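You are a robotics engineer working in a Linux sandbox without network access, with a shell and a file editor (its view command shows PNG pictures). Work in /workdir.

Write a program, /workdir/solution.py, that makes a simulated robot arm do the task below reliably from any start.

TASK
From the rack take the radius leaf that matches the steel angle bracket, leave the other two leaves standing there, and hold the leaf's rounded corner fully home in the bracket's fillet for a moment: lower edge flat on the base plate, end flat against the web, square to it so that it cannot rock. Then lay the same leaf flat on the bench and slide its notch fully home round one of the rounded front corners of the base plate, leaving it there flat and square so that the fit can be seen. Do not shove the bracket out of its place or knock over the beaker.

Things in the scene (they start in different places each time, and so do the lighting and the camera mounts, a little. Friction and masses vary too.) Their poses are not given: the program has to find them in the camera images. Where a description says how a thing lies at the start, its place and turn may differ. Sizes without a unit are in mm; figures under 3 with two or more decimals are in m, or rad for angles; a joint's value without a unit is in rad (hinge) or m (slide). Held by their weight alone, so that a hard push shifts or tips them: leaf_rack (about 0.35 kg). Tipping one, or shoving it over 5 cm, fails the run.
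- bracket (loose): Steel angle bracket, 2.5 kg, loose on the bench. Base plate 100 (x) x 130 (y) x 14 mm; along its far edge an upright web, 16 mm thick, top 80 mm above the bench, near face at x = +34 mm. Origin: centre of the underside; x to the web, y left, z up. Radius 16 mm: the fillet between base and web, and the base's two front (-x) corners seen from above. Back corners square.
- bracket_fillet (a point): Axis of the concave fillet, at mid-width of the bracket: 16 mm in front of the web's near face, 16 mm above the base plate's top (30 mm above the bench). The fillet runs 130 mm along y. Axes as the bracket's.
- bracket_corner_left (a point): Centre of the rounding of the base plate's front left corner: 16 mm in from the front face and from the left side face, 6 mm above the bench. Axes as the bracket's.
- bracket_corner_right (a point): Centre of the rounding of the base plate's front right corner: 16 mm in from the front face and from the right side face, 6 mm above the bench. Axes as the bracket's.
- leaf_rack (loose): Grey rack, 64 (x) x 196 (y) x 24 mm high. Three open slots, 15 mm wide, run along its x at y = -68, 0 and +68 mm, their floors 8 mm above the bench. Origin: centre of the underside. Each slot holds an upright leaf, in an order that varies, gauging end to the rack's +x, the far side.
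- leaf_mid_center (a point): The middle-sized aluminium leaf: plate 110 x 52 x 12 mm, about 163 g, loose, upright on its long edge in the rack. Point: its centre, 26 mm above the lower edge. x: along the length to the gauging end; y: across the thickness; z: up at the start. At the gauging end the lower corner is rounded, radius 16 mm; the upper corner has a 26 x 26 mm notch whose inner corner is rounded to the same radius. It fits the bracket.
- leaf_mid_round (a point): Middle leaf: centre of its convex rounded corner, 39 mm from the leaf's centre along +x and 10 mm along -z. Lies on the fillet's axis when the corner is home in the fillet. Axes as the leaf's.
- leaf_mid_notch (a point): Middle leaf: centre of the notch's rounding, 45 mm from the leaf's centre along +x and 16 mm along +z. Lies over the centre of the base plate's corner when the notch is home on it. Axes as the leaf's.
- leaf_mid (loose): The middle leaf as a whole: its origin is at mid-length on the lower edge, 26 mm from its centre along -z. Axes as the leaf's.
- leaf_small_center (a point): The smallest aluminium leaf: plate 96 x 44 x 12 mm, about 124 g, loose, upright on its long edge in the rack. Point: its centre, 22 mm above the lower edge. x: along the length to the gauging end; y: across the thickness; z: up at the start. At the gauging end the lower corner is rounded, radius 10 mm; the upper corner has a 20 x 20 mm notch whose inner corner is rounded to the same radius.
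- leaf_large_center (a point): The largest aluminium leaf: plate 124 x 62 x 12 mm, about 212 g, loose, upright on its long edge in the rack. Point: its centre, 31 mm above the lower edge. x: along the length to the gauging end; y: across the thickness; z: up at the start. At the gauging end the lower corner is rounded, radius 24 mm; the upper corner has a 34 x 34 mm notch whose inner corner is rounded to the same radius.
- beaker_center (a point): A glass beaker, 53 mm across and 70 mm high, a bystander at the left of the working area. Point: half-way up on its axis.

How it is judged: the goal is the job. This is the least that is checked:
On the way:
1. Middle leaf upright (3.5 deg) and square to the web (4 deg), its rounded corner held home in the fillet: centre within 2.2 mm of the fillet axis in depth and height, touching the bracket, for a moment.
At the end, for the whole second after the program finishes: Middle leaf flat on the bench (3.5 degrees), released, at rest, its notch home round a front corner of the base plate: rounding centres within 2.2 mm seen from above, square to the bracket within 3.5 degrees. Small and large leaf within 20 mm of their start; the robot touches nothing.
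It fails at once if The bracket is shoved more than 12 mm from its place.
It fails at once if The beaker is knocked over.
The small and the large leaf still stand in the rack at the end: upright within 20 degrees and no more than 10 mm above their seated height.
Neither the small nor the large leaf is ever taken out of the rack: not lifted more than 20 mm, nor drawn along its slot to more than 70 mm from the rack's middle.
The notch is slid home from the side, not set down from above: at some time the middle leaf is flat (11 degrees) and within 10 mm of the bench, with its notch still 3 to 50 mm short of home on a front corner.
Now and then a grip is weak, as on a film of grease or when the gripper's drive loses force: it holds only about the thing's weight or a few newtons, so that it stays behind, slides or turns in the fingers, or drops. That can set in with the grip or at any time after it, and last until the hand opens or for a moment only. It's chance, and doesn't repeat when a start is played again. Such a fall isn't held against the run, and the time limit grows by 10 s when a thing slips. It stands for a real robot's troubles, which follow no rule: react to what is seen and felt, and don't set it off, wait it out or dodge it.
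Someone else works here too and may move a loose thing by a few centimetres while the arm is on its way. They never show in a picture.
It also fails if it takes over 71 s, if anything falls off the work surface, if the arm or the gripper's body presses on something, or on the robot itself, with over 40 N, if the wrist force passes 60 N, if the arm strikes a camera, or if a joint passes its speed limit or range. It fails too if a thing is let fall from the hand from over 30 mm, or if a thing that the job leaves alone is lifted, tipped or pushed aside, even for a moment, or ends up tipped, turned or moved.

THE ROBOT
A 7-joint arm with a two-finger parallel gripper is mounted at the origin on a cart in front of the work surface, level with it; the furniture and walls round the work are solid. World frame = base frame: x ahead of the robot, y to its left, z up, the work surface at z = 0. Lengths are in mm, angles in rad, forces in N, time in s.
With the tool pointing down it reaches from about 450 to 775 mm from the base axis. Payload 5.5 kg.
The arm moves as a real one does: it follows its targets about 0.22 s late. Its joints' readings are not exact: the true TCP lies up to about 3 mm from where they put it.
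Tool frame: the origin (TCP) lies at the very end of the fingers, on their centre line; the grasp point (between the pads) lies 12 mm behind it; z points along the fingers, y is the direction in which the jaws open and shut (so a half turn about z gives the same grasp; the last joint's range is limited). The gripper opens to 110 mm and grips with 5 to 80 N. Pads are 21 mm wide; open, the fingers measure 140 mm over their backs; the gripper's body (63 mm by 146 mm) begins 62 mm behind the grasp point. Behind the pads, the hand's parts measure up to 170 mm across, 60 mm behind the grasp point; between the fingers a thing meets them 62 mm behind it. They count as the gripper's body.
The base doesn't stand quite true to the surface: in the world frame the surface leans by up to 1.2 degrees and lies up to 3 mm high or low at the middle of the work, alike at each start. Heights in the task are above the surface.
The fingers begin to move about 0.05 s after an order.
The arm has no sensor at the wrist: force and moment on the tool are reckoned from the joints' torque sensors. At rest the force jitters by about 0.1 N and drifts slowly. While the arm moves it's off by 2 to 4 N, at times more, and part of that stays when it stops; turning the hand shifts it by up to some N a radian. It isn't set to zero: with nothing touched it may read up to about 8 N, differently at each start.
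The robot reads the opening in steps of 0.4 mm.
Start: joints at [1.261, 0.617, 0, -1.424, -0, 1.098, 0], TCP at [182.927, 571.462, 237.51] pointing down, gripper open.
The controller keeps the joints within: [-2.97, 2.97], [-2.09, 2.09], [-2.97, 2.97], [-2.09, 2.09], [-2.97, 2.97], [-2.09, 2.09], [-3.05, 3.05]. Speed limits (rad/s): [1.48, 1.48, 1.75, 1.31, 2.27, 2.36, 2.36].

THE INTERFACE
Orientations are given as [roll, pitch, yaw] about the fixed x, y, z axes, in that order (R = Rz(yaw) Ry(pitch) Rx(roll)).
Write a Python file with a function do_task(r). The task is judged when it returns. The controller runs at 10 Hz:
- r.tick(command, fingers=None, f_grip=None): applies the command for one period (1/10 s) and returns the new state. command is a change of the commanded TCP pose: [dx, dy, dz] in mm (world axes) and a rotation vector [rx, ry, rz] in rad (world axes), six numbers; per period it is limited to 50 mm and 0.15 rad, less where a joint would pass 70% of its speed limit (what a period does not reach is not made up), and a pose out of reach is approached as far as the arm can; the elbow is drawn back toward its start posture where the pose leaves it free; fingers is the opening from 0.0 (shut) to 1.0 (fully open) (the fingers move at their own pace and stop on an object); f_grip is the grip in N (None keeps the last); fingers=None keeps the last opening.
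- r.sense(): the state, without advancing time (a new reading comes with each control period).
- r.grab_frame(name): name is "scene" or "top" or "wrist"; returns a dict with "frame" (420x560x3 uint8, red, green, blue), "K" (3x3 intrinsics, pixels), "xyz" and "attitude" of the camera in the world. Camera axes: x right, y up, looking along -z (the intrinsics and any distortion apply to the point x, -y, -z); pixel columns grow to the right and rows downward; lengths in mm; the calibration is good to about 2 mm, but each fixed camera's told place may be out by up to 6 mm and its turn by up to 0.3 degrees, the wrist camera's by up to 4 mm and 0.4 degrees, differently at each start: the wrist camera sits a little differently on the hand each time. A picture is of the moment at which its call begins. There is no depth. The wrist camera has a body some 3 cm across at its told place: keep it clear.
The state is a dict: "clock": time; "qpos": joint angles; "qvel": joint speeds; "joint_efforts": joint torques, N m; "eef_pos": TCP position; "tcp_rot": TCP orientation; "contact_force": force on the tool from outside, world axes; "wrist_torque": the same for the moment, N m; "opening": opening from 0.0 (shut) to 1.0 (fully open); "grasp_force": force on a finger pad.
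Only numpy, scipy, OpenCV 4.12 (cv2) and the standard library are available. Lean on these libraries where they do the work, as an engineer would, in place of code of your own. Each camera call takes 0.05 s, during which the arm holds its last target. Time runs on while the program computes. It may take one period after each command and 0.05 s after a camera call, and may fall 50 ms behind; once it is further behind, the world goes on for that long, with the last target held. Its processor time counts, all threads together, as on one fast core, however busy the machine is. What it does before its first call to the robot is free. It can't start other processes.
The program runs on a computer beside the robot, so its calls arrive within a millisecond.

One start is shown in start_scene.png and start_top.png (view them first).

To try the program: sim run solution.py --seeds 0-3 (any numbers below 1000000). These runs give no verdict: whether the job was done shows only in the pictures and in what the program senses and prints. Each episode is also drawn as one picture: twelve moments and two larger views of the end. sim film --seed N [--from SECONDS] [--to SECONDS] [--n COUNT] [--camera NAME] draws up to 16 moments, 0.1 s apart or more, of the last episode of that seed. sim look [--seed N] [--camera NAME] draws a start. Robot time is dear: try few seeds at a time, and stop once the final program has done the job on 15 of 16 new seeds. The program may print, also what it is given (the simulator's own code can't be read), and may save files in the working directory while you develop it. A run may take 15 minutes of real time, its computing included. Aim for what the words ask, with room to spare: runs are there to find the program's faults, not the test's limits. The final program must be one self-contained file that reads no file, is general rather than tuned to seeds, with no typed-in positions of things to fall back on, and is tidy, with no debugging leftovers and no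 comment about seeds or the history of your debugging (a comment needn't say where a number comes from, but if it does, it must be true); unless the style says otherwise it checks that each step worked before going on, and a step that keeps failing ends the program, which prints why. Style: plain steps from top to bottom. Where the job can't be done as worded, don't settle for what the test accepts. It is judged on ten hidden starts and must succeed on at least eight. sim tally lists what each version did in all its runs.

```bash
cd /workdir; ls -la; sim --help; nproc; python3 -V
```

View /workdir/start_scene.png

View /workdir/start_top.png

```text
total 560
drwxr-xr-x  3 agent agent   4096 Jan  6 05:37 .
drwxr-xr-x 23 root  root    4096 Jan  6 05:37 ..
drwxr-xr-x  2 agent agent   4096 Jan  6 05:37 pics
-rw-r--r--  1 agent agent 271671 Jan  1  1970 start_scene.png
-rw-r--r--  1 agent agent 286241 Jan  1  1970 start_top.png
usage: sim [-h] {run,look,film,tally} ...

positional arguments:
  {run,look,film,tally}

options:
  -h, --help            show this help message and exit
4
Python 3.13.15
```

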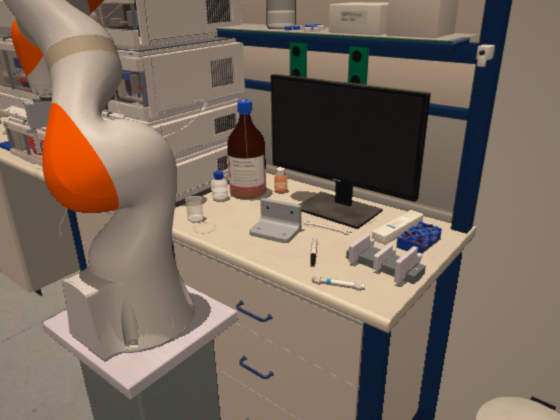

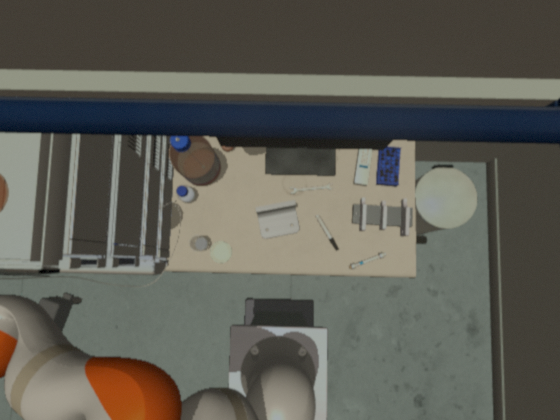

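```bash
cd /workdir; for c in run look film tally; do sim $c -h; done; ls pics; python3 -c "import cv2,scipy,numpy;print(cv2.__version__,scipy.__version__,numpy.__version__)"; python3 -c "import matplotlib"; sim tally
```

```bash
cd /workdir; for s in 0 1 2 3 4 5; do sim look --seed $s --camera top; done; sim look --seed 0 --camera wrist; sim look --seed 1; ls pics
```

```text
usage: sim run [-h] [--seeds SEEDS] [--film] program

positional arguments:
  program

options:
  -h, --help     show this help message and exit
  --seeds SEEDS
  --film
usage: sim look [-h] [--seed SEED] [--camera CAMERA]

options:
  -h, --help       show this help message and exit
  --seed SEED
  --camera CAMERA
usage: sim film [-h] [--seed SEED] [--from START] [--to STOP] [--n N]
                [--camera CAMERA]

options:
  -h, --help       show this help message and exit
  --seed SEED
  --from START
  --to STOP
  --n N
  --camera CAMERA
usage: sim tally [-h] [program]

positional arguments:
  program

options:
  -h, --help  show this help message and exit
4.12.0 1.16.1 2.3.5
no runs yet
Traceback (most recent call last):
  File "<string>", line 1, in <module>
    import matplotlib
ModuleNotFoundError: No module named 'matplotlib'
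```

```text
picture: /workdir/pics/look_1.png
picture: /workdir/pics/look_2.png
picture: /workdir/pics/look_3.png
picture: /workdir/pics/look_4.png
picture: /workdir/pics/look_5.png
picture: /workdir/pics/look_6.png
picture: /workdir/pics/look_7.png
picture: /workdir/pics/look_8.png
look_1.png
look_2.png
look_3.png
look_4.png
look_5.png
look_6.png
look_7.png
look_8.png
```

```bash
cd /workdir; python3 -c "
import cv2,numpy as np
ims=[cv2.imread(f'pics/look_{i}.png') for i in range(1,7)]
print(ims[0].shape)
ims=[cv2.resize(i[110:300,150:450],None,fx=2.5,fy=2.5,interpolation=cv2.INTER_CUBIC) for i in ims]
cv2.imwrite('m.png',np.vstack([np.hstack(ims[i:i+2]) for i in (0,2,4)]))"
```

View /workdir/m.png

View /workdir/pics/look_7.png

View /workdir/pics/look_8.png

```text
(420, 560, 3)
```

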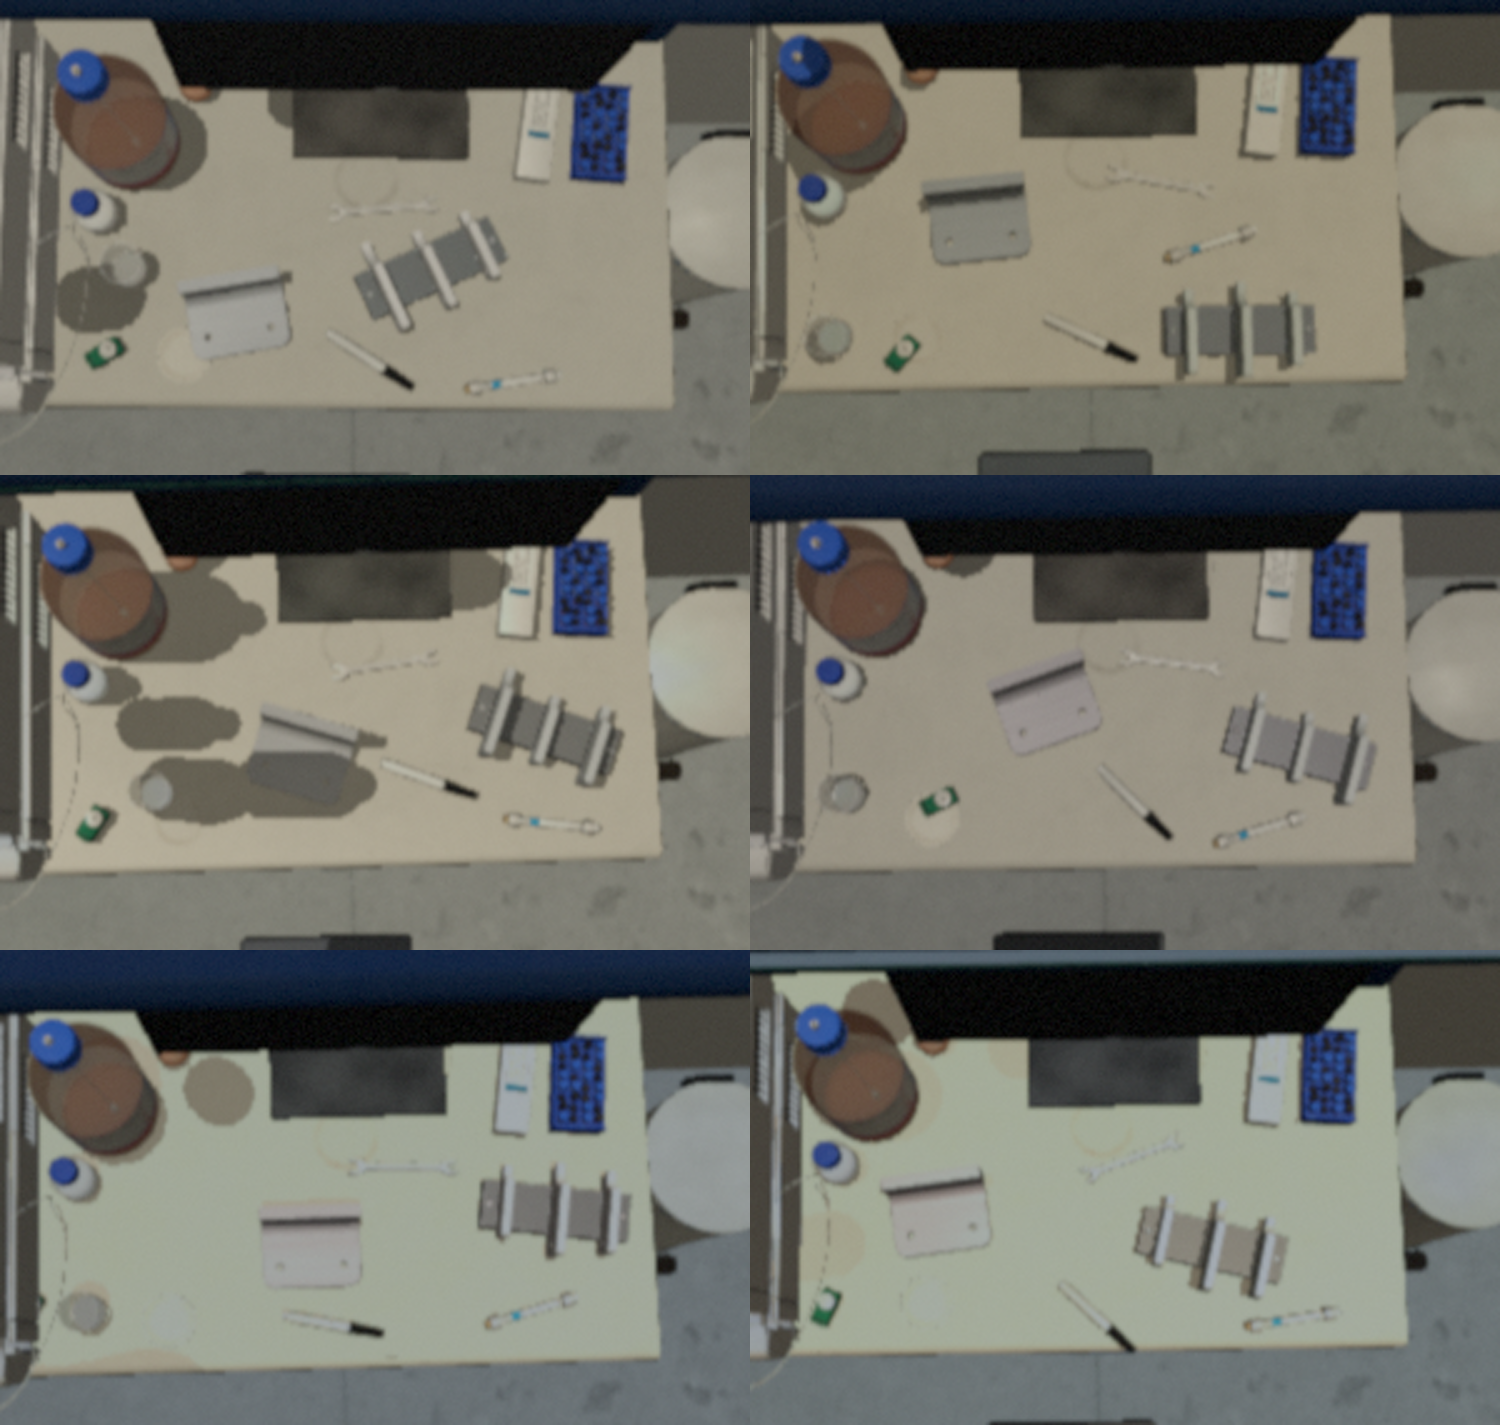

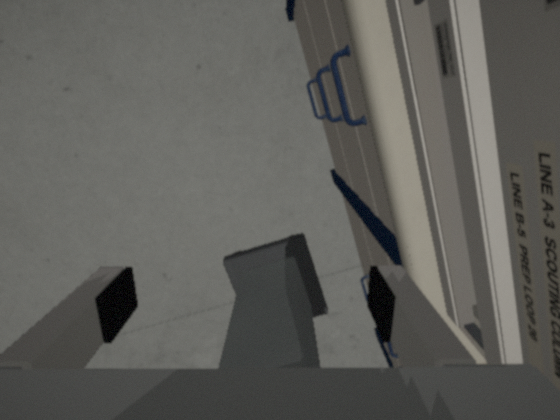

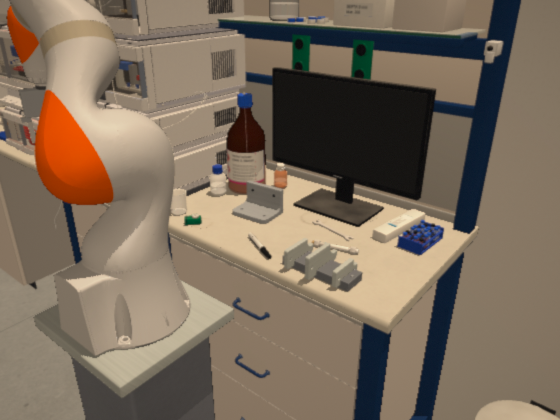

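```bash
cd /workdir; mkdir -p data; cat > p0.py <<'E'
import numpy as np, pickle
def do_task(r):
    np.set_printoptions(precision=4,suppress=True)
    print(r.sense())
    out={}
    for n in ("scene","top","wrist"):
        f=r.grab_frame(n); out[n]=f
        print(n,{k:v for k,v in f.items() if k!='frame'})
    pickle.dump(out,open('data/p0.pkl','wb'))
    for i in range(12):
        s=r.tick([0,0,10 if i<3 else 0,0,0,0],fingers=0.0)
        print(s['clock'],s['eef_pos'],s['opening'],s['contact_force'],s['grasp_force'])
E
sim run p0.py --seeds 0
```

```text
seed 0: ran (2.65 s)
  peaks (forces smoothed over 0.04 s; joint_speed as a share of its limit): {'wrist_N': 1.03, 'joint_speed': 0.08}
  printed:
    {'clock': 0.0, 'qpos': array([ 1.261 ,  0.6173,  0.    , -1.4244, -0.    ,  1.0983,  0.    ]), 'qvel': array([-0.003 , -0.0012, -0.0027, -0.    ,  0.0015,  0.005 ,  0.0006]), 'joint_efforts': array([  1.0109, -62.3011,   0.1407,  24.6818,  -0.4141,   0.926 ,
             0.197 ]), 'eef_pos': array([182.9264, 571.4656, 237.5117]), 'tcp_rot': array([ 3.1416,  0.0016, -1.8806]), 'contact_force': array([ 2.0647,  2.4581, -4.021 ]), 'wrist_torque': array([ 0.5246, -0.1869,  0.1539]), 'grasp_force': 0.0, 'opening': 0.9984615384615384}
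    scene {'K': array([[485.944 ,   0.    , 270.7418],
           [  0.    , 485.944 , 208.7076],
           [  0.    ,   0.    ,   1.    ]]), 'xyz': array([-496.4539, -801.6245,  655.4392]), 'attitude': array([ 1.1293,  0.0226, -0.8903])}
    top {'K': array([[410.758 ,   0.    , 274.4659],
           [  0.    , 410.758 , 218.934 ],
           [  0.    ,   0.    ,   1.    ]]), 'xyz': array([ 343.8088,   37.5698, 1368.6158]), 'attitude': array([ 0.1166, -0.0053, -1.5682])}
    wrist {'K': array([[324.8205,   0.    , 281.5689],
           [  0.    , 324.8205, 212.0875],
           [  0.    ,   0.    ,   1.    ]]), 'xyz': array([220.9648, 640.6089, 374.9936]), 'attitude': array([-0.3043, -0.0004, -0.3098])}
    0.25 [182.9153 571.4258 237.7269] 0.9172307692307692 [ 2.0267  2.2946 -5.1125] 0.0
    0.35 [182.9006 571.3895 241.2974] 0.5889230769230769 [ 1.4982  1.502  -4.886 ] 0.0
    0.45 [182.9256 571.4662 248.4688] 0.21323076923076922 [ 1.5524  1.5297 -5.1814] 0.0
    0.55 [182.9563 571.5575 257.1284] 0.027076923076923075 [ 1.3798  1.9474 -4.3115] 0.0
    0.65 [182.9695 571.6004 263.1155] 0.0033846153846153844 [ 2.1398  2.2943 -4.0173] 0.0
    0.75 [182.957  571.5409 265.778 ] 0.0033846153846153844 [ 2.1647  2.8308 -4.9698] 0.0
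    0.85 [182.936  571.501  266.8449] 0.0033846153846153844 [ 2.1397  2.9248 -4.8016] 0.0
    0.95 [182.9313 571.4765 267.2551] 0.0033846153846153844 [ 2.1848  2.6392 -4.8733] 0.0
    1.05 [182.9282 571.4676 267.4131] 0.0033846153846153844 [ 2.3321  2.7929 -5.1178] 0.0
    1.15 [182.9247 571.464  267.4721] 0.0033846153846153844 [ 2.4069  2.8337 -5.0952] 0.0
    1.25 [182.9249 571.4652 267.4974] 0.0033846153846153844 [ 2.4275  2.8048 -5.1077] 0.0
    1.35 [182.9217 571.4641 267.5035] 0.0033846153846153844 [ 2.5085  2.6695 -4.9483] 0.0
seed 0 drawn, picture: /workdir/pics/film_1_0.png
1 run
```

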